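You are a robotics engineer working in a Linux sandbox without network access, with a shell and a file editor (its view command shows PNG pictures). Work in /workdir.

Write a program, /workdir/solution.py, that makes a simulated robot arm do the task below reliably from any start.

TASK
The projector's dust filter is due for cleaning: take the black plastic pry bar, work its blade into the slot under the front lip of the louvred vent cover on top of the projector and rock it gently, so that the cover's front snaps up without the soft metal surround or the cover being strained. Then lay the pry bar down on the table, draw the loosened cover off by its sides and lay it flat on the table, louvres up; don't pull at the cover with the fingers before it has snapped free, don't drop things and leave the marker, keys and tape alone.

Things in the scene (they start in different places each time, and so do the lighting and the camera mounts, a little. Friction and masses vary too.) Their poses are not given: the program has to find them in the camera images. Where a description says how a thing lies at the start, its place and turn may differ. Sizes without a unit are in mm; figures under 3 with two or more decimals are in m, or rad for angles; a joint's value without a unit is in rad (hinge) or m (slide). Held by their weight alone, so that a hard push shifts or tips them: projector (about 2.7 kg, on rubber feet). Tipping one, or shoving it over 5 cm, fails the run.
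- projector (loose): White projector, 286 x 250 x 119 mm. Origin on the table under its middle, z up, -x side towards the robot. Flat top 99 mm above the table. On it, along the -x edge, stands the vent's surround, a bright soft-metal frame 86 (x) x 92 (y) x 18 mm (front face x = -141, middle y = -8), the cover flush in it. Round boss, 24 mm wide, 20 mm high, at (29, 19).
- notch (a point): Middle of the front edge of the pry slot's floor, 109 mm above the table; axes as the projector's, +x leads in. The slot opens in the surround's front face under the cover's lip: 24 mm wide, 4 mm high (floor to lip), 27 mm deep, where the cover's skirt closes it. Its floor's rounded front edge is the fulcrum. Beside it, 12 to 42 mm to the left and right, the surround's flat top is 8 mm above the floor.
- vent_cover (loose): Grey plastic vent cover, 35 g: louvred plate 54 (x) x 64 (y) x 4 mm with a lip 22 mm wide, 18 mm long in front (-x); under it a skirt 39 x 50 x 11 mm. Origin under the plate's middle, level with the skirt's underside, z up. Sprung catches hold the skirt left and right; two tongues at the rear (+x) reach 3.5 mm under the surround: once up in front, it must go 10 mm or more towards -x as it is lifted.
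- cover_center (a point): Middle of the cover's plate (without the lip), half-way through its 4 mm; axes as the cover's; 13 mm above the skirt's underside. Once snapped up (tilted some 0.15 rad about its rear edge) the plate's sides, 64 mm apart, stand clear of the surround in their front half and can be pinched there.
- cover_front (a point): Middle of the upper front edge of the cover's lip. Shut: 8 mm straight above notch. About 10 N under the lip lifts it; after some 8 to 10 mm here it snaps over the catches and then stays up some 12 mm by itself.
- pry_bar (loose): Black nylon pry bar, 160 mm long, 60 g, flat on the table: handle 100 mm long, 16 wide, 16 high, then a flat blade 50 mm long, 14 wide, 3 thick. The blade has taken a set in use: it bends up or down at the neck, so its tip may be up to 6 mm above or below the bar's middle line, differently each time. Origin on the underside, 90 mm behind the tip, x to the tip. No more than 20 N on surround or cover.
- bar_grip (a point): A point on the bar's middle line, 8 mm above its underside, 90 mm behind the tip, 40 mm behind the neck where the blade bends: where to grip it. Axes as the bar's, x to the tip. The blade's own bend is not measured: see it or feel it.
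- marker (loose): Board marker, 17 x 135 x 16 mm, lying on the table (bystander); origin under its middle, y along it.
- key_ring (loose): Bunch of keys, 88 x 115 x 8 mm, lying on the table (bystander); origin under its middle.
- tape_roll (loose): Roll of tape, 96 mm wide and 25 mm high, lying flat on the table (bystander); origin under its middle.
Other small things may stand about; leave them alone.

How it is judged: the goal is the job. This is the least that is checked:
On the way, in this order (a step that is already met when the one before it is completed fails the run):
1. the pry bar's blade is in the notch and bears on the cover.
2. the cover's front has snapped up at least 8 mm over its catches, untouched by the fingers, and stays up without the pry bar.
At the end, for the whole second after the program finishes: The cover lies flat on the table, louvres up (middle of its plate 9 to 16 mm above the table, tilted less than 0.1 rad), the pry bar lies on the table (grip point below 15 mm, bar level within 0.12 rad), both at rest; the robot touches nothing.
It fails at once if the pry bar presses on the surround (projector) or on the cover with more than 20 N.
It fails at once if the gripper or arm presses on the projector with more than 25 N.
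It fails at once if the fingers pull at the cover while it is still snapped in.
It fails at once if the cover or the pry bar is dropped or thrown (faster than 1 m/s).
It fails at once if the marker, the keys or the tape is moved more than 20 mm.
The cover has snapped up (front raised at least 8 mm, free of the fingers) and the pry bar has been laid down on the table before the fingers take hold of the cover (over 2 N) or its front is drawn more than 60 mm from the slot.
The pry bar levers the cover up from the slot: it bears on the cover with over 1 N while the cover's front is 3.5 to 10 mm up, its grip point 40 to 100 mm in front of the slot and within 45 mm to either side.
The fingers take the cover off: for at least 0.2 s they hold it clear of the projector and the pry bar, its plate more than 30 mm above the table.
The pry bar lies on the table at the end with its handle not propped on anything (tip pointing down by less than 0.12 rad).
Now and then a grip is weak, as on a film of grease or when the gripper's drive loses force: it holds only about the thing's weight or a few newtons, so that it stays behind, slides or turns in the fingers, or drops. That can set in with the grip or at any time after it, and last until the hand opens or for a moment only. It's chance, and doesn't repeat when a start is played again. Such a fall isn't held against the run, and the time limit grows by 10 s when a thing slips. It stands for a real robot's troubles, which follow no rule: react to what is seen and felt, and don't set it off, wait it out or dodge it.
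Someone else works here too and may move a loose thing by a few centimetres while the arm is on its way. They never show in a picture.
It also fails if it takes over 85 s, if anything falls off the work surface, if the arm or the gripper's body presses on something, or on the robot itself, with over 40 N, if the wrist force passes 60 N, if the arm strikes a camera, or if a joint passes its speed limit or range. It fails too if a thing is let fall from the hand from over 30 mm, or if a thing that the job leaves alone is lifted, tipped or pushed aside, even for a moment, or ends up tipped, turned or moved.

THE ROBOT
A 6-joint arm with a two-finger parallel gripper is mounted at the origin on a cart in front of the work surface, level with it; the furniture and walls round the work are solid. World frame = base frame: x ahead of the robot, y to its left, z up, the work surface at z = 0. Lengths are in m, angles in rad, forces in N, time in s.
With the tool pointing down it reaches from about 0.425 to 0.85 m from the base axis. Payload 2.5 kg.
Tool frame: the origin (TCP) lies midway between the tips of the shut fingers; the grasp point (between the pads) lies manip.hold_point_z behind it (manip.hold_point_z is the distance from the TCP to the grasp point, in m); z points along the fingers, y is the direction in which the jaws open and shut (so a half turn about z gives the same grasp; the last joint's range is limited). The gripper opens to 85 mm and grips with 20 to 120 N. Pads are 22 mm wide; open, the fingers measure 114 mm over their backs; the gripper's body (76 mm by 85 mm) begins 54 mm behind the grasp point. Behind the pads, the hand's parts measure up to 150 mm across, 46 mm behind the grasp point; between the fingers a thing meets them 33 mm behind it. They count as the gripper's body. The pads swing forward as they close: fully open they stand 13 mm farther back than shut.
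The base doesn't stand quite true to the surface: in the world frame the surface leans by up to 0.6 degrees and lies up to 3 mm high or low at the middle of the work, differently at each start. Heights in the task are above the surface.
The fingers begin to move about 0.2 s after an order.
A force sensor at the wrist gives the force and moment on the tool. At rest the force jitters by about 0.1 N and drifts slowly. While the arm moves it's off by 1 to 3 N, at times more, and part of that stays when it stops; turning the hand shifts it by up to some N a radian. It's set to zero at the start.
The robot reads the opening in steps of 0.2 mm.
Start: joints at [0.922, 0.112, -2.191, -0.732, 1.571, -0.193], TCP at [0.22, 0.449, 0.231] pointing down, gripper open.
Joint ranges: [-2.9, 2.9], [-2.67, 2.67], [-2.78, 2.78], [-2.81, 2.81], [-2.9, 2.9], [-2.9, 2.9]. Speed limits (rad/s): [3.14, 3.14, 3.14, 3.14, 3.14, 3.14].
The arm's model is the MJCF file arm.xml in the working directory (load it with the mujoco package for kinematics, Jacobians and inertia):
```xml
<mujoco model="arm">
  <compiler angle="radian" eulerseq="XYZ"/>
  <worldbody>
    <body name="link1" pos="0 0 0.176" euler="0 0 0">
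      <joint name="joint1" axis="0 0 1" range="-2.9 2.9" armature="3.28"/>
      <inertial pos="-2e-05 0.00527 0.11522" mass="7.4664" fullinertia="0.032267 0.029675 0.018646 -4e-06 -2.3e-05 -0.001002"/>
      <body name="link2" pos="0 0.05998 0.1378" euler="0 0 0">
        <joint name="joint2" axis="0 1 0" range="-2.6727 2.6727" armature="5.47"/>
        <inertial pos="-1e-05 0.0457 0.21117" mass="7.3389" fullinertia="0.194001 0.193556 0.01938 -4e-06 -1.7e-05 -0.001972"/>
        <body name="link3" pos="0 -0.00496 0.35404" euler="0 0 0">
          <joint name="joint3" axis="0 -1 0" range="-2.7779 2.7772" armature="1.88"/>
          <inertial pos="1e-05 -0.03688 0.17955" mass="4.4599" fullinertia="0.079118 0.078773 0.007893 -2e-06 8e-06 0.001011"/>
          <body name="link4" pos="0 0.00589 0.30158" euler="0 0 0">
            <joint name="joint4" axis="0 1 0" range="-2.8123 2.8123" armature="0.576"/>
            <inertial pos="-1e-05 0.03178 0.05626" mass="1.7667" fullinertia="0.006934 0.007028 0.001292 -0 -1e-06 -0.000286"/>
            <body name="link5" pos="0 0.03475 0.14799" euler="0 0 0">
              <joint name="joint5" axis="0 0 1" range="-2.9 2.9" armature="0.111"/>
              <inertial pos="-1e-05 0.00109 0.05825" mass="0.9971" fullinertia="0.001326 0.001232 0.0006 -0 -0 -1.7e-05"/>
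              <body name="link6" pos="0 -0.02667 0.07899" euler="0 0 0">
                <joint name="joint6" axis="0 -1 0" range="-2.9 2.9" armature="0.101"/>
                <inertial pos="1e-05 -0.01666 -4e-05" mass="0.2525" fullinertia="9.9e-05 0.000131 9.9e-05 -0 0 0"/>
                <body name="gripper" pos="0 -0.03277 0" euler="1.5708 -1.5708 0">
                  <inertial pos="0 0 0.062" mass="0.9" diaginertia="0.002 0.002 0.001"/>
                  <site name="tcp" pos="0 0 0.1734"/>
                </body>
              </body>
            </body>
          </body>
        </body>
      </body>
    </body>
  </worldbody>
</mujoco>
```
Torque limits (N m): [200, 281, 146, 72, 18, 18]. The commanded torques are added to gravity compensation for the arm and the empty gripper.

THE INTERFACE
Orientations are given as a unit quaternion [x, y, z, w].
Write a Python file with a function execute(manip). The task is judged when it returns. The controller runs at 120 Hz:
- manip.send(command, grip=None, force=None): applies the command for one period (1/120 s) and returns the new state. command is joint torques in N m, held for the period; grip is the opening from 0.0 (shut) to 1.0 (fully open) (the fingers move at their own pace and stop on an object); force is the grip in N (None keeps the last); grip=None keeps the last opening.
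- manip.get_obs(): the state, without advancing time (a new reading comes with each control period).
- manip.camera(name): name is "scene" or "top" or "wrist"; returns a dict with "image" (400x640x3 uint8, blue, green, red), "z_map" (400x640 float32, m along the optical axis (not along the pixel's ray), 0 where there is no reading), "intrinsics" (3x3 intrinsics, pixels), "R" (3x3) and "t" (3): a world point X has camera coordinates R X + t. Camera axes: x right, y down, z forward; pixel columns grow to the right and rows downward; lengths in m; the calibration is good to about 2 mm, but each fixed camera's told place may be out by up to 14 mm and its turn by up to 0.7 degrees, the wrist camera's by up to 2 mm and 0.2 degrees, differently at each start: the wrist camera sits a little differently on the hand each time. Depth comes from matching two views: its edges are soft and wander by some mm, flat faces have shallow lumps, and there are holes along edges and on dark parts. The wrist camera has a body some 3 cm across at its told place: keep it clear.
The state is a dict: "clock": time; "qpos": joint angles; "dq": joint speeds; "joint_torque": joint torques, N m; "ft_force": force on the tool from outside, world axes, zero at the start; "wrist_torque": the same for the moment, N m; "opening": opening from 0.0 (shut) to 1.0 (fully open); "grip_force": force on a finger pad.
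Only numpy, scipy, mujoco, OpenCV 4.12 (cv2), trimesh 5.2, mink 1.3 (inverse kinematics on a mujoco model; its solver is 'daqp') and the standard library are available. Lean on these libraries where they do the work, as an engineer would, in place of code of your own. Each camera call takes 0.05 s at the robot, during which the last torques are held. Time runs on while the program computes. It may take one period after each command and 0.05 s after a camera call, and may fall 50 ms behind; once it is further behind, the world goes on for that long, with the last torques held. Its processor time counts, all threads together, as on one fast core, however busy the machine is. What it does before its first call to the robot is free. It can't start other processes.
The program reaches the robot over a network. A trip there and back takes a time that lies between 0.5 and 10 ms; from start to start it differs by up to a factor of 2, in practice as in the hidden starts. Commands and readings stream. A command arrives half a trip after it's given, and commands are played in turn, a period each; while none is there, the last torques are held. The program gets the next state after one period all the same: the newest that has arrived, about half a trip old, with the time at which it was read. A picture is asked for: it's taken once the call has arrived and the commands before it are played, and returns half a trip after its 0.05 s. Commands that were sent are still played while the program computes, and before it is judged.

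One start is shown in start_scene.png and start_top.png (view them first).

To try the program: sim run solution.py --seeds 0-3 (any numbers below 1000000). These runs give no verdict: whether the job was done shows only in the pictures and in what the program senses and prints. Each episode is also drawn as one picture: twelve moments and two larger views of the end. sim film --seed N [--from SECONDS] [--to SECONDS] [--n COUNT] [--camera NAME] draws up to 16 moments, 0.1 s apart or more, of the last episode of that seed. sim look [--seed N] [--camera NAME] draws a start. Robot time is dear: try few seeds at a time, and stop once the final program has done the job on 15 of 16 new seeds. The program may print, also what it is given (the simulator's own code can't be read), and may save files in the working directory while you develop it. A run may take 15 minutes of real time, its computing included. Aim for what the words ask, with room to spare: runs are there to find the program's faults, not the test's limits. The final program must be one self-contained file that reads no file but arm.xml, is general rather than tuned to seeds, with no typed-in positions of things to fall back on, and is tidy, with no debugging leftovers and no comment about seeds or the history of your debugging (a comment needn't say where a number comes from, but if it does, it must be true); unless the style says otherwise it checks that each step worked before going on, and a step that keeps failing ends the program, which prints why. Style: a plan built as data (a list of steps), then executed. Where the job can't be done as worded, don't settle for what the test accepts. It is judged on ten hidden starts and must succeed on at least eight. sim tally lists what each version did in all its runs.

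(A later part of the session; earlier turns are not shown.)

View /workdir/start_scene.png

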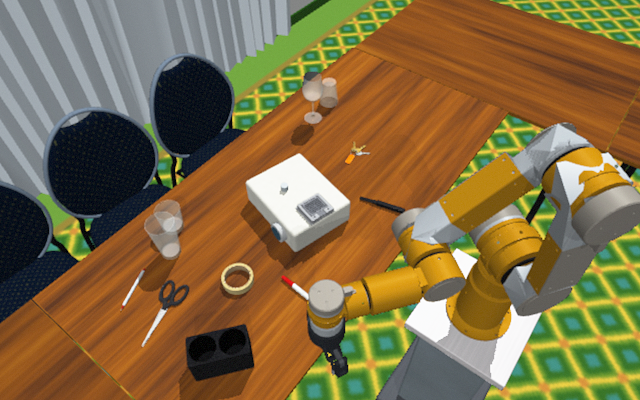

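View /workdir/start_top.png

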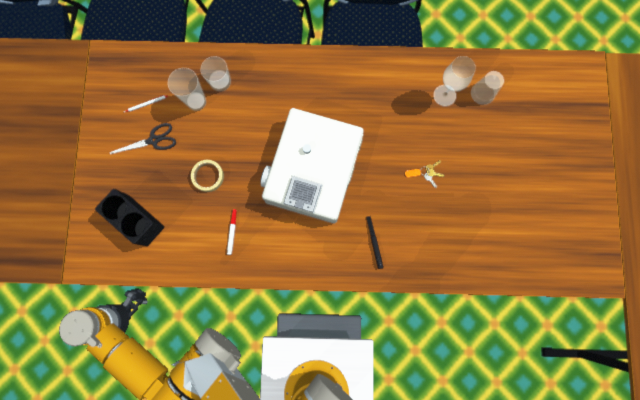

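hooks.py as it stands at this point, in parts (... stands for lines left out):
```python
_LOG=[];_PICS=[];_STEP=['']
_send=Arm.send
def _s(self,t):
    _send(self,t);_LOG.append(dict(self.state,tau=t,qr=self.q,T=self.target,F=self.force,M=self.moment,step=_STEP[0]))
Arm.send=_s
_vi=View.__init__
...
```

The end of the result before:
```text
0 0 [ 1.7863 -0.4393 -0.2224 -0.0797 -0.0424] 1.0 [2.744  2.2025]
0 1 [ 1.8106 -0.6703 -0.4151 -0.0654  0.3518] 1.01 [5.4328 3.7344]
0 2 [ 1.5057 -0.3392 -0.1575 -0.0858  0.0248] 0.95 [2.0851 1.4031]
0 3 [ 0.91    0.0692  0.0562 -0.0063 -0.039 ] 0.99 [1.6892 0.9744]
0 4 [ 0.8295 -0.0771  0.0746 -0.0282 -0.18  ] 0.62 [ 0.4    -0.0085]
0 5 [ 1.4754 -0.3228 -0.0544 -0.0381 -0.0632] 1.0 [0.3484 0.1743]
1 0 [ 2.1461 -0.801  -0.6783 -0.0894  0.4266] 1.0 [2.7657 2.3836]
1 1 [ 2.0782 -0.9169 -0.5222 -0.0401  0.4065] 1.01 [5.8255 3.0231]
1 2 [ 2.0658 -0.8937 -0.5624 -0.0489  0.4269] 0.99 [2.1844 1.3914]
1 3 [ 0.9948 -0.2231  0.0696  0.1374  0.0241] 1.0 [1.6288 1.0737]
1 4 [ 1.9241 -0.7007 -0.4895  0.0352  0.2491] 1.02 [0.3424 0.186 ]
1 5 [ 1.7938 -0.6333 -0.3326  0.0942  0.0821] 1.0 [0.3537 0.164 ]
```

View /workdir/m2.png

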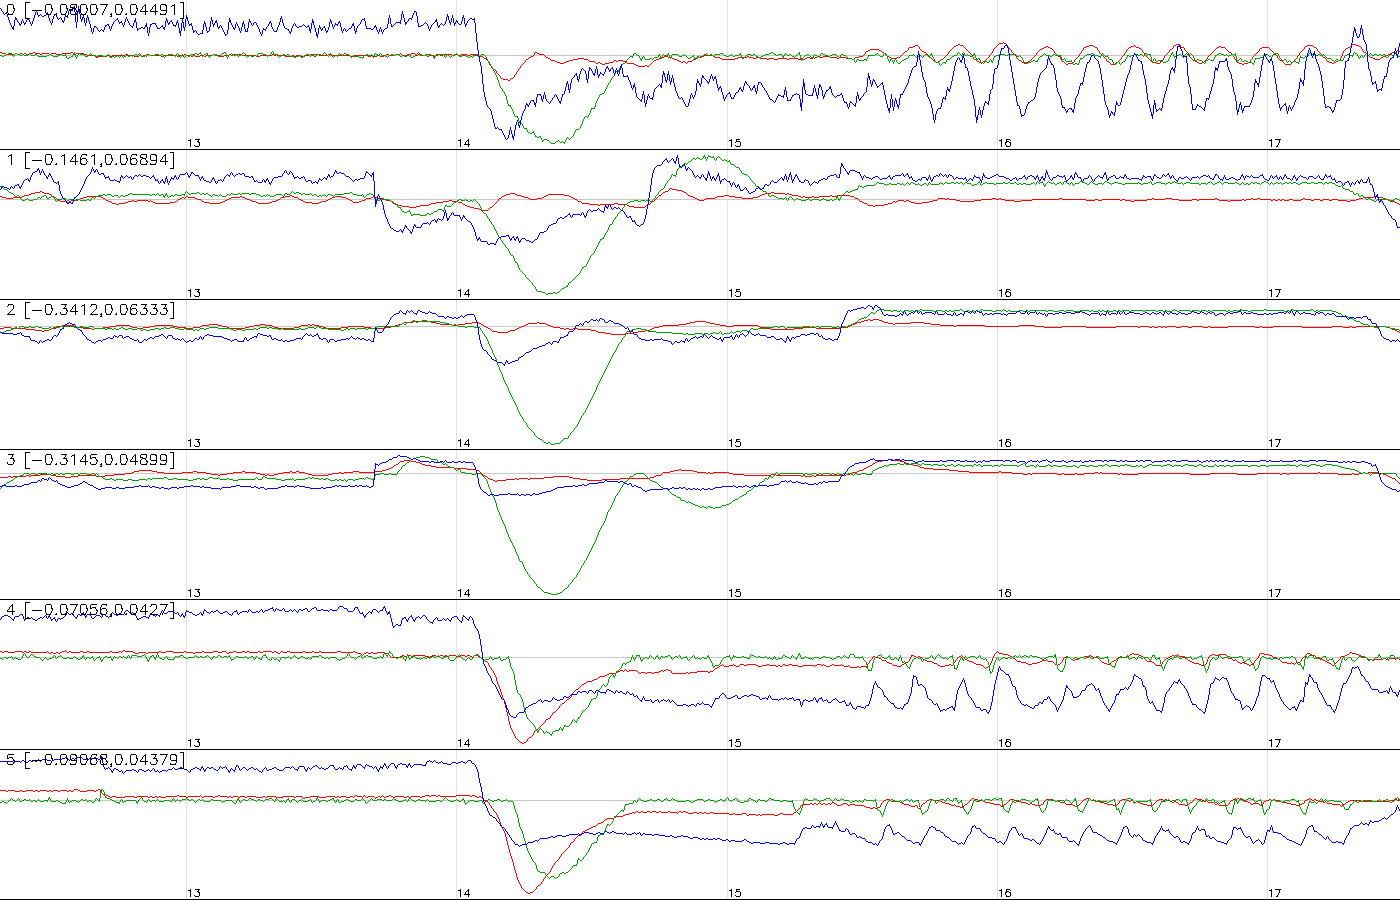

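```bash
cd /workdir; cp solution.py v1_solution.txt; cat > e2.py <<'E'
import e1
from e1 import rep,between
between("DRY_FRICTION =","\n# Sizes",'''DRY_FRICTION = np.array([2.7, 5.5, 2.2, 1.6, 0.35, 0.35])
VISCOUS_FRICTION = np.array([2.3, 3.5, 1.4, 1.0, 0.16, 0.15])
UNSTICK_RATE = np.array([3.0, 3.0, 4.0, 15.0, 15.0, 15.0])    # how much a joint's error counts as speed
ELBOW_FOLD = 2.62           # the elbow is not folded further than this to reach a thing
FULL_OPENING = 0.085
PAD_HALF_WIDTH = 0.011
BLADE_STIFFNESS = 2500.0    # N/m at the tip of the held bar
''')
between("TRAVEL_HEIGHT =","\n\nclass StepFailed",'''TRAVEL_HEIGHT = 0.16
VENT_VIEW_HEIGHT = 0.19
BAR_LEAN = 0.42             # the hand leans over the blade, which leaves the elbow room to rock
BAR_OPENING, BAR_FORCE = 0.045, 110.0
COVER_OPENING, COVER_FORCE = 0.075, 40.0
LIGHT_FORCE = 20.0
PRY_DEPTH = 0.018
PRY_ANGLE = 0.5             # most that the bar is rocked
PRY_LIFT = 0.012            # most that the lip is levered up
SNAPPED_LIFT = 0.008
PINCH_FROM_LIP = 0.034
''')
rep("SURROUND_HEIGHT = 0.018\n","PROJECTOR_BOX = np.array([[-0.002, -0.12, -0.109], [0.284, 0.135, -0.01]])    # from the notch\nSURROUND_LENGTH, SURROUND_HEIGHT = 0.086, 0.018\n")
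rep("BAR_LENGTH, HANDLE_SIZE = 0.160, 0.016","BAR_LENGTH, HANDLE_LENGTH, HANDLE_SIZE = 0.160, 0.100, 0.016")
rep("0.85 * DRY_FRICTION * np.tanh((dq + 15 * error) / 0.004)","0.9 * DRY_FRICTION * np.tanh((dq + UNSTICK_RATE * error) / 0.004)")
rep("0.35 + max(length / speed, turn / 1.1)","0.2 + max(length / speed, 2.0 * np.sqrt(length), turn / 1.1, 0.8 * np.sqrt(turn))")
rep('''    @property
    def moment(self):
        return (self.wrench - self.wrench_zero)[3:]

''','')
rep("        return (self.wrench - self.wrench_zero)[:3]","        return self.smooth_force - self.force_zero")
rep("self.wrench, self.wrench_zero = np.zeros(6), np.zeros(6)","self.smooth_force, self.force_zero = np.zeros(3), np.zeros(3)")
rep('self.wrench += 0.35 * (np.r_[self.state["ft_force"], self.state["wrist_torque"]] - self.wrench)','''self.smooth_force += 0.35 * (self.state["ft_force"] - self.smooth_force)
        if self.opening > 0.009:
            self.q_when_last_open = self.state["qpos"]''')
rep("        self.camera_error = np.zeros(3)\n","        self.camera_error = np.zeros(3)\n        self.q_when_last_open = self.q\n")
rep("self.wrench_zero = self.wrench.copy()","self.force_zero = self.smooth_force.copy()")
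rep("def ease(s):",'''def level(T):
    """The upright frame with the same origin and heading."""
    return pose(*T[:3, 3], yaw_of(T))


def in_box(points, low, high, margin=0.0):
    return np.all((points > np.asarray(low) - margin) & (points < np.asarray(high) + margin), axis=-1)


def ease(s):''')
rep("class Plane:",'''def hand_is_clear(tool, opening, obstacles):
    """Whether fingers, body and wrist camera keep away from the points."""
    points, reach = in_frame(tool, obstacles), opening / 2 + 0.016
    parts = [((-0.014, -reach, -0.06), (0.014, reach, 0.0)),
             ((-0.04, -0.075, -0.27), (0.04, 0.075, -0.06)),
             ((0.04, -0.05, -0.168), (0.092, 0.0, -0.118))]
    return sum(in_box(points, *part, 0.004).sum() for part in parts) < 3


class Plane:''')
rep('''        return self.tool()

    def bumped(self):
        return np.linalg.norm(self.force) > 7.0
''','''        return self.tool()

    def approach(self, goal, speed):
        """A move that stops if the hand runs into something; returns whether it arrived."""
        self.tare()
        return not self.move(goal, speed, lambda: np.linalg.norm(self.force) > 5.0)

    def grips(self, width):
        return width - 0.006 < self.opening < width + 0.003

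    def grips_firmly(self, width):
        return self.grips(width) and self.state["grip_force"] > 0.5 * self.grip_force
''')
rep("    def wait_for_fingers(self, give=None):\n","    def move_fingers(self, opening, force=None, give=None):\n        self.set_fingers(opening, force)\n")
rep("    def greyish(",'''    def beyond_fingers(self):
        return (self.points - np.float32(self.tool[:3, 3])) @ np.float32(self.tool[:3, 2]) > 0.005

    def greyish(''')
between('Bar = namedtuple','def locate_blade','''def on_projector(points, notch):
    """Which points belong to the projector itself, the vent's surround included."""
    local = in_frame(np.float32(notch), points)
    surround = (0, -0.046, -0.01), (SURROUND_LENGTH, 0.046, SLOT_BELOW_TOP - 0.001)
    return in_box(local, *PROJECTOR_BOX, 0.003) | in_box(local, *surround, 0.003)


def projector_points(notch):
    """Points that fill the projector's box."""
    grid = np.meshgrid(*map(np.linspace, *PROJECTOR_BOX, (30, 27, 11)))
    return np.reshape(grid, (3, -1)).T @ notch[:3, :3].T + notch[:3, 3]


def bar_pixels(view, table, allowed):
    """The dark, slender patch whose length is most like the bar's."""
    height = table.height(view.points)
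    grey, brightness = view.greyish(np.abs(height) < 0.005)
    dark = grey & (view.hsv[..., 2] < 0.7 * brightness) & (height > -0.01) & (height < 0.15)
    best_miss, best = 0.05, None
    for blob in blobs(closed(dark & allowed, 3), 100):
        middle, length, width, _ = bounding_box(view.points[blob])
        miss = abs(np.hypot(length, np.ptp(np.percentile(height[blob], [5, 95]))) - BAR_LENGTH)
        if miss < best_miss and 0.008 < width < 0.04 and np.linalg.norm(middle) < 0.9:
            best_miss, best = miss, blob
    return best


Bar = namedtuple("Bar", "grip bend on_table on_edge whole")


def measure_bar(points, table):
    """The frame at the bar's grip point, its blade's upward bend and how it lies."""
    middle, length, _, yaw = bounding_box(points)
    fits = []
    for heading in (yaw, yaw + np.pi):
        rear = table.frame(*middle, heading) @ pose(x=-length / 2)
        x, y, z = in_frame(rear, points).T
        rise = np.ptp(np.percentile(z, [10, 90]))
        stations = np.linspace(0.08, 0.9, 18) * HANDLE_LENGTH * length / np.hypot(length, rise)
        cuts = [(s, cut) for s in stations if (cut := np.abs(x - s) < 0.003).sum() > 4]
        if len(cuts) > 8:
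            s, top, width = np.array([(s, np.percentile(z[cut], 70), np.ptp(y[cut])) for s, cut in cuts]).T
            slope, start = np.polyfit(s, top, 1)
            misfit = np.std(top - slope * s) + 0.3 * np.mean(np.maximum(0.012 - width, 0))
            fits.append((misfit, rear @ pose(z=start, pitch=np.arctan(slope))))
    if not fits:
        return None
    top = min(fits, key=lambda fit: fit[0])[1]
    x, y, z = in_frame(top, points).T
    handle = (x < 0.9 * HANDLE_LENGTH) & (z > -0.003)
    end, tip = np.percentile(x[handle], 0.3), np.percentile(x, 99.8)
    grip = top @ pose(end + BAR_LENGTH - TIP_FROM_GRIP, np.mean(np.percentile(y[handle], [5, 95])), -HANDLE_SIZE / 2)
    on_table = table.height(grip[:3, 3]) < 0.013 and abs(pitch_of(grip)) < 0.06
    if on_table:
        grip = table.frame(*grip[:2, 3], yaw_of(grip), HANDLE_SIZE / 2)
    x, y, z = in_frame(grip, points).T
    blade = (x > TIP_FROM_GRIP - 0.045) & (x < TIP_FROM_GRIP - 0.005)
    on_edge = on_table and blade.any() and np.ptp(np.percentile(y[blade], [10, 90])) < 0.007
    blade &= np.abs(y) < 0.004
    bend = np.clip(np.polyfit(x[blade], z[blade], 1)[0], -0.13, 0.13) if blade.sum() > 20 else 0.0
    return Bar(grip, bend, on_table, on_edge, abs(tip - end - BAR_LENGTH) < 0.012)


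''')
rep('''        frame = Plane(sample[inliers[inliers.sum(1).argmax()]], 0.01).frame(*middle, 0.0)
''','''        face = sample[inliers[inliers.sum(1).argmax()]]
        normal = np.linalg.svd(face - face.mean(0), full_matrices=False)[2][2]
        normal *= np.sign(normal @ (view.eye - face.mean(0)))
        frame = pose(*face.mean(0))
        frame[:3, :3] = Rotation.align_vectors(normal, [0, 0, 1])[0].as_matrix()
''')
rep("        inliers[np.abs(normals[:, 2]) < 0.7] = False\n","        inliers[~normals.any(1)] = False\n")
rep("        middle, length, width, _ = bounding_box(points)\n        if not (0.055 < length < 0.1 and width > 0.025):\n","        if len(points) < 500 or not 0.055 < bounding_box(points)[1] < 0.11:\n")
between("    def clearance(self):","\n\n# ---",'''    def clearance(self, taken):
        """Every cell's distance from the nearest thing, the points `taken` included."""
        return ndimage.distance_transform_edt(np.pad(self.bare & (self.count(taken) == 0), 1))[1:-1, 1:-1] * self.CELL
''')
i=e1.s.index("class Job:")
e1.s=e1.s[:i]+'''class Job:
    """The steps of the plan and what they have found out so far."""

    def __init__(self, manip):
        self.arm = Arm(manip)
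        self.parked = self.arm.target
        self.map = TableMap()
        self.table = None
        self.notch = None
        self.obstacles = None
        self.bar = None
        self.bar_hint = None        # where to look for the bar
        self.bar_place = None       # where to lay it
        self.bar_in_hand = None
        self.blade = None           # in the tool frame
        self.snapped = False
        self.cover = None
        self.cover_hint = None      # where to look for the cover, once it has been moved
        self.cover_place = None
        self.cover_in_hand = None

    # Moving and looking

    def travel(self, goal):
        """Goes to `goal` by way of the height at which nothing is in the way."""
        arm = self.arm
        if np.linalg.norm(goal[:2, 3] - arm.target[:2, 3]) > 0.05:
            if arm.target[2, 3] < TRAVEL_HEIGHT - 0.02:
                arm.move(raised(arm.target, TRAVEL_HEIGHT - arm.target[2, 3]))
            if goal[2, 3] < TRAVEL_HEIGHT - 0.02:
                arm.move(raised(goal, TRAVEL_HEIGHT - goal[2, 3]))
        arm.move(goal)

    def back_off(self, reason, resume=None):
        """Lifts the hand clear and gives the failure to raise."""
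        self.arm.move(raised(self.arm.target, 0.05), 0.15)
        return StepFailed(reason, resume)

    def view_from_above(self, frame, height):
        """A wrist picture with the hand above the origin of `frame`, or as near to that as it can be."""
        T = hand_down(*frame[:2, 3], height, yaw_of(frame))
        if T[:2, 0] @ T[:2, 3] < -0.3 * np.linalg.norm(T[:2, 3]):
            T = T @ pose(yaw=np.pi)
        for _ in range(20):
            if self.arm.reaches(T):
                break
            T[:2, 3] *= 1 + 0.025 * np.sign(0.6 - np.hypot(*T[:2, 3]))
        self.travel(T)
        return self.arm.look()

    def see_table(self, view):
        self.table = view.plane_near(0.0, 0.012, 0.001) or self.table
        return self.table

    def overview(self):
        view = self.arm.look("top")
        table = view.plane_near(0.0, 0.04, 0.004)
        if table is None:
            raise StepFailed("the top camera does not show the table")
        self.map.update(view, table)
        return view, table

    def see_vent(self):
        """Measures the notch from close by, with the vent beside the held bar; returns the view."""
        for height in (VENT_VIEW_HEIGHT, VENT_VIEW_HEIGHT + 0.08, VENT_VIEW_HEIGHT):
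            view = self.view_from_above(self.notch @ pose(-0.01, -0.07), height)
            notch = locate_notch(view, yaw_of(self.notch))
            if notch is not None:
                self.notch = notch
                return view
            top = view.plane_near(PROJECTOR_TOP, 0.01, 0.001)
            vents = blobs(np.abs(top.height(view.points) - SURROUND_HEIGHT) < 0.004, 1500) if top else []
            if vents:
                middle = bounding_box(view.points[max(vents, key=np.sum)])[0]
                self.notch = pose(*middle, self.notch[2, 3], yaw_of(self.notch)) @ pose(x=-SURROUND_LENGTH / 2)
        raise StepFailed("the wrist camera does not show the vent")

    def where_lost(self):
        return level(self.arm.tool(self.arm.q_when_last_open))

    # Laying things down

    def free_place(self, spots, near, hand_at, taken):
        """An upright frame on bare table with room round the `spots` on its x axis, within reach."""
        projector = projector_points(self.notch)
        clearance, cells = self.map.clearance(np.vstack([projector, *taken])), self.map.cells
        radius = np.linalg.norm(cells, axis=2)
        for turn in (0.0, 0.6, -0.6):
            yaws = np.arctan2(cells[..., 1], cells[..., 0]) + turn
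            ahead = np.array([np.cos(yaws), np.sin(yaws)]) / self.map.CELL
            room = np.min([ndimage.map_coordinates(clearance, np.indices(radius.shape) + spot * ahead, order=1)
                           for spot in spots], axis=0)
            merit = np.minimum(room, 0.11) - 0.05 * np.linalg.norm(cells - near[:2, 3], axis=2)
            merit[(radius < 0.48) | (radius > 0.75) | (room < 0.065)] = -np.inf
            for _ in range(12):
                best = np.unravel_index(merit.argmax(), merit.shape)
                if np.isinf(merit[best]):
                    break
                place = self.table.frame(*cells[best], yaws[best])
                if self.arm.reaches(hand_at(place)) and hand_is_clear(hand_at(place), FULL_OPENING, projector):
                    return place
                merit[np.linalg.norm(cells - cells[best], axis=2) < 0.025] = -np.inf
        raise StepFailed("there is no free place on the table")

    @staticmethod
    def hand_for(resting, in_hand, ends):
        """The tool pose that lays a held thing as `resting`, or on one of its `ends` if it hangs askew."""
        tool = resting @ inverse(in_hand)
        lean = -pitch_of(tool)
        excess = lean - np.clip(lean, -0.25, 0.6)
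        tool = tool @ pose(pitch=-excess)
        lowest = [min((T @ pose(*end))[2, 3] for end in ends) for T in (resting, tool @ in_hand)]
        return raised(tool, lowest[0] - lowest[1])

    def set_down(self, resting, in_hand, ends, opening):
        """Lowers the held thing on to the table, tips it flat if it hangs askew, and lets go."""
        arm = self.arm
        goal = self.hand_for(resting, in_hand, ends)
        if arm.approach(raised(goal, 0.006), 0.06):
            arm.touch_down(0.02, 2.0)
        tilt = pitch_of(arm.tool() @ in_hand)
        if abs(tilt) > 0.05:
            start, thing = arm.target, arm.tool() @ in_hand
            pivot = min(((thing @ pose(*end))[:3, 3] for end in ends), key=lambda point: point[2])
            lever = start[:3, 3] - pivot
            arm.move_fingers(0.0, LIGHT_FORCE)
            arm.follow(lambda s: shifted(start, Rotation.from_rotvec(thing[:3, 1] * tilt * ease(s)).apply(lever) - lever),
                       0.6 + 2 * abs(tilt), lambda: np.linalg.norm(arm.force) > 12)
        if self.table.height(arm.tool()[:3, 3]) > 0.03 and arm.opening > 0.009:
            raise self.back_off("something is in the way above the table")
        arm.move_fingers(opening)
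        arm.move(raised(arm.target, 0.03), 0.15)

    # The pry bar

    def calibrate(self):
        error = wrist_camera_error(self.arm.look())
        if error is None:
            raise StepFailed("the wrist camera does not show the finger pads")
        self.arm.camera_error = error

    def survey(self):
        if not np.allclose(self.arm.target, self.parked, atol=1e-3):
            self.travel(self.parked)
        view, self.table = self.overview()
        notch = locate_projector(view, self.table)
        if notch is None and self.notch is None:
            raise StepFailed("the top camera does not show the projector")
        if self.notch is None or (notch is not None and np.linalg.norm((notch - self.notch)[:2, 3]) > 0.03):
            self.notch = notch
        pixels = bar_pixels(view, self.table, True)
        if pixels is None:
            raise StepFailed("the top camera does not show the pry bar")
        middle, _, _, yaw = bounding_box(view.points[pixels])
        self.bar_hint = pose(*middle, 0, yaw)

    def see_bar(self, height):
        view = self.view_from_above(self.bar_hint, height)
        table = self.see_table(view)
        above = table.height(view.points)
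        allowed = view.beyond_fingers() & ~(on_projector(view.points, self.notch) & (above > 0.02))
        pixels = bar_pixels(view, table, allowed)
        bar = None if pixels is None else measure_bar(view.points[pixels & view.valid], table)
        if bar is None:
            raise StepFailed("the wrist camera does not show the pry bar", "survey")
        self.bar, self.bar_hint = bar, level(bar.grip)
        others = view.points[view.valid & view.beyond_fingers() & (above > 0.005)][::8]
        others = others[~in_box(in_frame(bar.grip, others), (-0.08, -0.014, -1), (0.1, 0.014, 0.02))]
        self.obstacles = others if height < TRAVEL_HEIGHT and self.obstacles is None else others

    def find_bar(self):
        """Looks from high up unless the bar was just laid down, then from as low as is safe."""
        self.arm.set_fingers(FULL_OPENING)
        if self.arm.target[2, 3] > 0.08 or self.bar is None:
            self.see_bar(0.25)
        nearby = np.linalg.norm(projector_points(self.notch)[:, :2] - self.bar_hint[:2, 3], axis=1).min() < 0.11
        for height in (TRAVEL_HEIGHT if nearby else 0.12, 0.2):
            self.see_bar(height if self.bar.on_table else 0.22)
            if self.bar.whole or not self.bar.on_table:
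                return
        raise StepFailed("only a part of the pry bar is in view", "survey")

    def bar_grasp(self):
        """The first grasp that is within reach and clear of things; the one for prying comes first."""
        obstacles = np.vstack([self.obstacles, projector_points(self.notch)])
        for turn, lean, back in product((0.0, np.pi), (BAR_LEAN - self.bar.bend, 0.3, 0.15, 0.0, -0.25), (0.0, 0.025, 0.05)):
            dip = PAD_HALF_WIDTH * abs(np.sin(lean)) - HANDLE_SIZE / 2
            grasp = level(self.bar.grip @ pose(x=-back)) @ hand_down(z=dip, yaw=turn, lean=lean)
            if self.arm.reaches(grasp) and hand_is_clear(grasp, BAR_OPENING, obstacles):
                return grasp
        raise StepFailed("the hand cannot get at the pry bar", "find bar")

    def take_bar(self):
        arm = self.arm
        if self.bar.on_edge and not self.snapped:
            raise StepFailed("the pry bar lies on its side, blade upright", "find bar")
        grasp = self.bar_grasp()
        arm.set_fingers(BAR_OPENING, BAR_FORCE)
        if not self.bar.on_table or not hand_is_clear(raised(grasp, 0.03), 0.15, projector_points(self.notch)):
            arm.move(raised(grasp, max(TRAVEL_HEIGHT - grasp[2, 3], 0.05)))
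        arm.move(raised(grasp, 0.025))
        if not arm.approach(raised(grasp, 0.002), 0.05):
            raise self.back_off("the fingers met something on the way to the pry bar", "find bar")
        if self.bar.on_table:
            touch = arm.touch_down(0.014, 2.5)
            if touch is None:
                raise self.back_off("the fingers did not meet the table", "find bar")
            arm.move(raised(touch @ pose(z=-pad_setback(BAR_OPENING)), 0.0015))
        arm.move_fingers(0.0, BAR_FORCE)
        if not arm.grips_firmly(HANDLE_SIZE):
            arm.move_fingers(BAR_OPENING)
            raise self.back_off("the fingers have no firm hold of the handle", "find bar")
        self.bar_in_hand, self.blade = inverse(arm.tool()) @ self.bar.grip, None
        self.bar_place = self.bar.grip if self.bar.on_table and self.fit_for_prying(self.tip_in_hand()) else None
        if not self.bar.on_table:
            arm.tare()
            arm.slide(self.notch[:3, :3] @ [-0.03, 0, 0.003], 0.02, None, arm.giving_way(np.eye(3), 2.0))
        arm.move(raised(arm.target, 0.05), 0.15)

    def grip_to_tip(self):
        return (pose(x=TIP_FROM_GRIP - BLADE_LENGTH, pitch=self.bar.bend)
                @ pose(BLADE_LENGTH, 0, -BLADE_THICKNESS / 2))

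    def tip_in_hand(self):
        return self.bar_in_hand @ self.grip_to_tip()

    def fit_for_prying(self, blade):
        """Whether a bar held like this can be put into the slot and rocked."""
        rocked = self.notch @ pose(PRY_DEPTH, 0, 0.009, pitch=PRY_ANGLE - 0.05) @ inverse(blade)
        return (blade[0, 0] > 0 and 0.1 < -pitch_of(blade) < 0.62 and abs(blade[2, 3] - blade[0, 3] * blade[2, 0] / blade[0, 0]) < 0.025
                and 0.075 < np.linalg.norm(blade[:3, 3]) < 0.102 and self.arm.reaches(rocked))

    def require_bar(self):
        if not self.arm.grips(HANDLE_SIZE):
            self.bar_hint = self.where_lost()
            self.arm.move(raised(self.arm.target, max(TRAVEL_HEIGHT - self.arm.target[2, 3], 0.0)))
            raise StepFailed("the pry bar has slipped out of the hand", "find bar")

    def bar_has_shifted(self, view, floor):
        """Measures the held blade again and tells whether it is no longer where it was."""
        before, blade = self.blade, locate_blade(view, floor)
        if blade is None:
            return True
        self.blade, self.bar_in_hand = blade, blade @ inverse(self.grip_to_tip())
        return before is not None and np.linalg.norm((blade - before)[:3, 3]) > 0.002

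    def require_good_hold(self, view, floor):
        self.require_bar()
        if self.bar_has_shifted(view, floor) or not self.arm.grips_firmly(HANDLE_SIZE):
            raise StepFailed("the pry bar slips in the fingers", "regrip")
        if not self.fit_for_prying(self.blade):
            raise StepFailed("the pry bar is not held right for prying", "regrip")

    def check_hold(self):
        self.require_good_hold(self.arm.look(), self.arm.target[2, 3] - 0.03)

    def aim(self):
        view = self.see_vent()
        self.snapped = lip_lift(view, self.notch) > SNAPPED_LIFT
        if not self.snapped:
            self.require_good_hold(view, VENT_VIEW_HEIGHT - 0.045)

    def blade_to(self, x, y, z, pitch=0.0):
        """The tool pose that puts the underside of the blade's tip at a place relative to the notch."""
        return self.notch @ pose(x, y, z, pitch=pitch) @ inverse(self.blade)

    def feel_surround(self):
        """Touches the surround's top with the blade's tip, which gives the slot's exact height."""
        arm, force = self.arm, 1.3

        def above(height):
            return self.blade_to(0.004, 0.019, SLOT_BELOW_TOP + height, -0.04)

        arm.move(above(0.016))
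        touch = arm.touch_down(0.008, force, 0.005) if arm.approach(above(0.0035), 0.04) else None
        if touch is None:
            raise self.back_off("the blade did not feel the surround where it was seen", "aim")
        felt = in_frame(self.notch, (touch @ self.blade)[:3, 3])[2] + force / BLADE_STIFFNESS
        self.notch = self.notch @ pose(z=felt - SLOT_BELOW_TOP)
        arm.move(above(0.002))

    def insert_blade(self):
        arm, inward = self.arm, self.notch[:3, 0]
        arm.move(self.blade_to(-0.005, 0.0, SLOT_BELOW_TOP + 0.002), 0.08)
        for trim in (0.0, -0.0008, 0.0008):
            arm.move(self.blade_to(-0.004, 0.0, (SLOT_HEIGHT - BLADE_THICKNESS) / 2 + trim), 0.05,
                     lambda: arm.force[2] > 5.0)
            arm.tare()
            self.require_bar()
            if not arm.slide(inward * (0.004 + PRY_DEPTH), 0.013, lambda: arm.force @ inward < -4.0,
                             arm.giving_way(self.notch[:3, 1:3], 1.0)):
                return
        arm.move(self.blade_to(-0.012, 0.0, 0.001), 0.03)
        raise self.back_off("the blade does not go into the slot", "aim")

    def rock(self):
        """Rocks the bar about the slot's front edge, bearing on that edge a little less than on the cover."""
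        arm, up = self.arm, self.notch[:3, 2]
        depth, side, floor = in_frame(self.notch, (arm.target @ self.blade)[:3, 3])

        def lever(angle):
            return self.blade_to(depth, side, floor + depth * np.tan(angle), angle)

        def unload(offset):
            pull = arm.force @ up
            drift = 0.001 * (pull - np.clip(pull, -4.0, -1.0))
            return up * (drift if abs(offset @ up + drift * DT) < 0.002 else 0.0)

        def far_enough():
            x, _, z = in_frame(self.notch, (arm.tool() @ self.blade @ pose(z=BLADE_THICKNESS))[:3, 3])
            lift = (z - SLOT_HEIGHT) * COVER_LENGTH / (COVER_LENGTH - x)
            return lift > PRY_LIFT or np.linalg.norm(arm.force) > 8.0 or not arm.grips(HANDLE_SIZE)

        arm.follow(lambda s: lever(PRY_ANGLE * np.sin(np.pi / 2 * s) ** 2), 4.0, far_enough, unload)
        arm.hold(0.2)
        last = pitch_of(inverse(self.notch) @ arm.target @ self.blade)
        shift = arm.target[:3, 3] - lever(last)[:3, 3]
        arm.follow(lambda s: shifted(lever(last + (0.06 - last) * ease(s)), shift * (1 - ease(s))), 1.2, None,
                   arm.giving_way(self.notch[:3, :3], 2.0))
        arm.slide(-(arm.target @ self.blade)[:3, 0] * (depth + 0.014), 0.03, None,
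                  arm.giving_way(self.notch[:3, 1:3], 2.0))
        arm.move(raised(arm.target, 0.04), 0.15, lambda: arm.force[2] < -6.0)

    def check_snap(self):
        view = self.see_vent()
        self.snapped = lip_lift(view, self.notch) > SNAPPED_LIFT
        if not self.snapped:
            self.require_good_hold(view, VENT_VIEW_HEIGHT - 0.045)
            raise StepFailed("the cover has not snapped up", "feel surround")
        self.bar_has_shifted(view, VENT_VIEW_HEIGHT - 0.045)

    def lay_bar(self):
        arm = self.arm
        ends = [(TIP_FROM_GRIP - BAR_LENGTH, 0, -HANDLE_SIZE / 2), (TIP_FROM_GRIP, 0, -HANDLE_SIZE / 2)]

        def hand_at(place):
            return self.hand_for(place @ pose(z=HANDLE_SIZE / 2), self.bar_in_hand, ends)

        self.require_bar()
        if self.bar_place is None:
            self.bar_place = self.free_place((-0.04, 0.02, 0.08), arm.target, hand_at, []) @ pose(z=HANDLE_SIZE / 2)
        self.travel(raised(self.hand_for(self.bar_place, self.bar_in_hand, ends), 0.045))
        self.bar_has_shifted(arm.look(), 0.025)
        self.require_bar()
        self.set_down(self.bar_place, self.bar_in_hand, ends, BAR_OPENING)
        self.bar_hint = self.bar_place

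    def check_bar(self):
        self.find_bar()
        if not self.bar.on_table:
            raise StepFailed("the pry bar does not lie flat on the table", "take bar")

    # The cover

    def see_cover(self, view):
        table = self.see_table(view)
        above = table.height(view.points)
        loose = view.beyond_fingers() & (above > 0.0025) & (above < 0.17) & ~on_projector(view.points, self.notch)
        self.cover = locate_cover(view, loose & view.greyish(np.abs(above) < 0.005)[0])
        return self.cover is not None

    def cover_lies_flat(self):
        middle = (self.cover @ pose(x=PINCH_FROM_LIP))[:3, 3]
        return abs(self.table.height(middle) - COVER_HEIGHT) < 0.003 and self.cover[2, 2] > np.cos(0.07)

    def find_cover(self):
        self.arm.set_fingers(COVER_OPENING, COVER_FORCE)
        if self.cover_hint is None:
            views = [self.see_vent()]
        else:
            views = (self.view_from_above(hint, height) for hint, height in
                     ((self.cover_hint, 0.2), (self.cover_hint, 0.32), (self.notch, 0.3), (self.cover_place, 0.3)))
        for view in views:
            if -0.003 < lip_lift(view, self.notch) < SNAPPED_LIFT:
                self.snapped, self.cover_hint = False, None
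                raise StepFailed("the cover has snapped shut again", "find bar")
            if self.see_cover(view):
                break
        else:
            raise StepFailed("the wrist camera does not show the cover")
        if self.table.height(self.cover[:3, 3]) < 0.008 and self.cover[2, 2] > 0.95:
            raise StepFailed("the cover lies on its louvres")

    def cover_grasp(self):
        """The upright tool pose whose shut pads reach 9 mm below the top of the plate's sides."""
        pinch = self.cover @ pose(x=PINCH_FROM_LIP)
        upright = pinch @ pose(pitch=-np.arctan2(pinch[2, 0], pinch[2, 2]))
        grasps = [upright @ hand_down(z=-0.009, yaw=turn, lean=lean) @ pose(z=pad_setback(PLATE_WIDTH))
                  for lean in (0.0, 0.3) for turn in (0.0, np.pi)]
        grasps.sort(key=lambda grasp: grasp[:2, 0] @ grasp[:2, 3] < -0.25)
        for grasp in grasps:
            if self.arm.reaches(grasp):
                return grasp
        raise StepFailed("the cover is out of reach", "find cover")

    def choose_cover_place(self):
        self.overview()
        in_hand = inverse(self.cover_grasp()) @ self.cover
        bar = [(self.bar.grip @ pose(x=x))[:3, 3] for x in np.arange(-0.07, 0.091, 0.005)]
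        self.cover_place = self.free_place(
            (0.0,), self.notch, lambda place: self.hand_for(place @ COVER_AT_REST, in_hand, COVER_ENDS), bar)

    def take_cover(self):
        """Feels for what lies beside the cover and pinches the plate just above that."""
        arm, grasp = self.arm, self.cover_grasp()
        swing = pad_setback(COVER_OPENING) - pad_setback(PLATE_WIDTH)
        self.travel(raised(grasp, 0.022))
        arrived = arm.approach(raised(grasp, 0.004), 0.04)
        touch = arm.touch_down(0.005 + swing, 2.0, 0.007) if arrived else arm.tool()
        if touch is not None and touch[2, 3] > grasp[2, 3] + 0.005:
            raise self.back_off("the fingers came down on something", "find cover")
        arm.move(grasp if touch is None else raised(touch, swing + 0.001))
        arm.move_fingers(0.0, COVER_FORCE, arm.giving_way(arm.target[:3, 1:3], 2.0))
        self.cover_hint = level(grasp)
        if not arm.grips_firmly(PLATE_WIDTH):
            arm.move_fingers(COVER_OPENING)
            raise self.back_off("the fingers have no firm hold of the cover's sides", "find cover")
        self.cover_in_hand = inverse(arm.tool()) @ self.cover

    def require_cover(self):
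        if not self.arm.grips(PLATE_WIDTH):
            self.cover_hint = self.where_lost()
            self.arm.move(raised(self.arm.target, max(TRAVEL_HEIGHT - self.arm.target[2, 3], 0.0)))
            raise StepFailed("the cover has slipped out of the hand", "find cover")

    def draw_cover(self):
        """Draws the tongues out from under the surround while the skirt rises out of its well."""
        arm, axes = self.arm, self.notch[:3, :3]
        in_vent = in_box(in_frame(self.notch, arm.target[:3, 3]), (0, -0.02, -0.01), (COVER_LENGTH, 0.02, 0.03))
        for leg, speed in DRAW_PATH if in_vent else [((0, 0, 0.04), 0.06)]:
            if arm.slide(axes @ leg, speed, lambda: np.linalg.norm(arm.force) > 10, arm.giving_way(axes, 1.5)):
                arm.move_fingers(COVER_OPENING)
                raise self.back_off("the cover is caught", "find cover")
        self.require_cover()

    def lay_cover(self):
        arm, resting = self.arm, self.cover_place @ COVER_AT_REST
        self.travel(raised(self.hand_for(resting, self.cover_in_hand, COVER_ENDS), 0.05))
        view = arm.look()
        self.require_cover()
        held = in_box(in_frame(view.tool, view.points), (-0.07, -0.03, -0.045), (0.07, 0.03, 0.05))
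        cover = locate_cover(view, held & (self.see_table(view).height(view.points) > 0.008))
        if cover is not None:
            self.cover_in_hand = inverse(view.tool) @ cover
        resting = self.table.frame(*self.cover_place[:2, 3], yaw_of(self.cover_place)) @ COVER_AT_REST
        self.set_down(resting, self.cover_in_hand, COVER_ENDS, FULL_OPENING)
        self.cover_hint = self.cover_place

    def check_cover(self):
        if not (self.see_cover(self.view_from_above(self.cover_hint, TRAVEL_HEIGHT)) and self.cover_lies_flat()):
            raise StepFailed("the cover does not lie flat on the table", "find cover")


# ----------------------------------------------------------------------------------------- plan

COVER_AT_REST = pose(x=-COVER_LENGTH / 2, z=COVER_HEIGHT)
COVER_ENDS = [(0.0, 0.0, -0.004), (0.027, 0.0, -COVER_HEIGHT), (0.066, 0.0, -COVER_HEIGHT), (COVER_LENGTH, 0.0, 0.0)]
DRAW_PATH = [((-0.0035, 0, 0.0035), 0.008), ((-0.008, 0, 0.006), 0.012), ((-0.003, 0, 0.02), 0.03)]


def always(job):
    return True


def cover_shut(job):
    return not job.snapped


def bar_wanted(job):
    return not (job.snapped and job.bar.on_table)


def bar_was_taken(job):
    return job.bar_in_hand is not None


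def no_place_yet(job):
    return job.cover_place is None


# `needed` says whether the step is to be done; `then` names its successor if that is not the next one.
Step = namedtuple("Step", "name action needed tries then", defaults=(always, 3, None))

PLAN = [
    Step("calibrate", Job.calibrate),
    Step("survey", Job.survey),
    Step("find bar", Job.find_bar),
    Step("take bar", Job.take_bar, bar_wanted, tries=4),
    Step("check hold", Job.check_hold, cover_shut, tries=4),
    Step("aim", Job.aim, cover_shut, tries=4),
    Step("feel surround", Job.feel_surround, cover_shut),
    Step("insert blade", Job.insert_blade, cover_shut),
    Step("rock", Job.rock, cover_shut),
    Step("check snap", Job.check_snap, cover_shut),
    Step("lay bar", Job.lay_bar, bar_was_taken),
    Step("check bar", Job.check_bar),
    Step("find cover", Job.find_cover),
    Step("choose place", Job.choose_cover_place, no_place_yet),
    Step("take cover", Job.take_cover, tries=4),
    Step("draw cover", Job.draw_cover, tries=4),
    Step("lay cover", Job.lay_cover),
    Step("check cover", Job.check_cover, then="done"),
    Step("regrip", Job.lay_bar, then="find bar"),
]


def execute(manip):
    job, failures = Job(manip), Counter()
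    names = [step.name for step in PLAN]
    name = names[0]
    while name != "done":
        step = PLAN[names.index(name)]
        try:
            if step.needed(job):
                step.action(job)
            name = step.then or names[names.index(name) + 1]
        except StepFailed as failure:
            failures[name] += 1
            print(f"{job.arm.state['clock']:.1f} s, {name}: {failure}")
            if failures[name] >= step.tries:
                print(f"Giving up: '{name}' keeps failing.")
                break
            name = failure.resume or name
    else:
        print(f"Done after {job.arm.state['clock']:.1f} s.")
    job.arm.hold(0.2)
    job.arm.send(np.zeros(6))
'''
rep("from collections import Counter, namedtuple\n","from collections import Counter, namedtuple\nfrom itertools import product\n")
rep("        self.obstacles = others if height < TRAVEL_HEIGHT and self.obstacles is None else others\n","        self.obstacles = others\n")
rep("        self.bar_hint = self.bar_place\n","        self.bar_hint, self.bar_in_hand = self.bar_place, None\n")
rep("            self.bar_hint = self.where_lost()\n","            self.bar_hint, self.bar_in_hand = self.where_lost(), None\n")
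open('solution.py','w').write(e1.s)
E
python e2.py; sed -i 's/M=self.moment/M=self.state["wrist_torque"]/' hooks.py
cat > t4.py <<'E'
from pl import *
import time
for n in (0,1):
  L,P,J=load(n);N=J[-1][2]['notch']
  for name,shot,tool,t in P:
    t0=time.time();v=View(shot,tool);top=shot['intrinsics'][0,0]>420
    if name=='calibrate':continue
    tb=v.plane_near(0,.04,.004) if top else v.plane_near(0,.012,.001);ab=tb.height(v.points)
    px=bar_pixels(v,tb,True if top else v.beyond_fingers()&~(on_projector(v.points,N)&(ab>.02)))
    b=None if px is None else (bounding_box(v.points[px]) if top else measure_bar(v.points[px&v.valid],tb))
    if b and not top:b=(b.grip[:3,3],yaw_of(b.grip),*b[1:])
    print(name,b)
    if not top:
      loose=v.beyond_fingers()&(ab>.0025)&(ab<.17)&~on_projector(v.points,N)&v.greyish(abs(ab)<.005)[0]
      c=locate_cover(v,loose);h=locate_cover(v,in_box(in_frame(v.tool, v.points), (-0.07, -0.03, -0.045), (0.07, 0.03, 0.05))&(ab>.008))
      for x in c,h:
        if x is not None:print('   cover',x[:3,3],yaw_of(x),pitch_of(x),time.time()-t0)
print(Job.hand_for(pose(.5,0,.008),inverse(hand_down(0,0,-.003,0,1.0)),[(-.07,0,-.008),(.09,0,-.008)]))
E
python t4.py
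```

```text
survey (array([0.4416, 0.1765]), 0.15372061157226563, 0.014100657463073731, np.float64(3.0506714018681063))
find bar (array([0.4435, 0.1638, 0.0072]), np.float64(-0.06472068305020624), np.float64(-0.0923548158989231), np.True_, np.False_, np.True_)
find bar (array([0.4427, 0.1637, 0.0078]), np.float64(-0.06749198612007723), np.float64(-0.08471413595268606), np.True_, np.False_, np.True_)
aim None
check snap None
   cover [ 0.5307 -0.0786  0.1291] 0.37351922638613944 -0.2167691654829652 0.10968685150146484
check snap None
   cover [ 0.5302 -0.0788  0.1291] 0.37373236046194314 -0.21426455081196044 0.10890030860900879
check snap None
   cover [ 0.5302 -0.079   0.1292] 0.37311892445140155 -0.21318086941161807 0.11012625694274902
survey (array([ 0.4683, -0.2918]), 0.15923721313476563, 0.014500205993652343, np.float64(2.833705265756005))
find bar (array([ 0.4557, -0.2881,  0.0095]), np.float64(-0.2960609652557398), np.float64(0.08138591600888352), np.True_, np.False_, np.True_)
find bar (array([ 0.455 , -0.2885,  0.0096]), np.float64(-0.30095375861118684), np.float64(0.08473169516214708), np.True_, np.False_, np.True_)
aim None
check snap None
   cover [ 0.6063 -0.0004  0.1328] -0.293727112310738 -0.1922988813898041 0.10840845108032227
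find cover (array([ 0.455 , -0.2872,  0.0089]), np.float64(-0.2894730563518021), np.float64(0.08901555326417915), np.True_, np.False_, np.True_)
find cover (array([ 0.4671, -0.2913]), 0.1580374755859375, 0.014972054481506347, np.float64(2.8251675707753745))
lay cover None
   cover [0.4587 0.0328 0.0542] 0.05998902096032248 0.0029296102302098634 0.10791826248168945
lay cover None
   cover [0.459  0.0337 0.0184] 0.05013172357465837 -0.01567213246938889 0.10524487495422363
[[ 0.8253  0.     -0.5646  0.5   ]
 [ 0.     -1.      0.      0.    ]
 [-0.5646  0.     -0.8253  0.0319]
 [ 0.      0.      0.      1.    ]]
```

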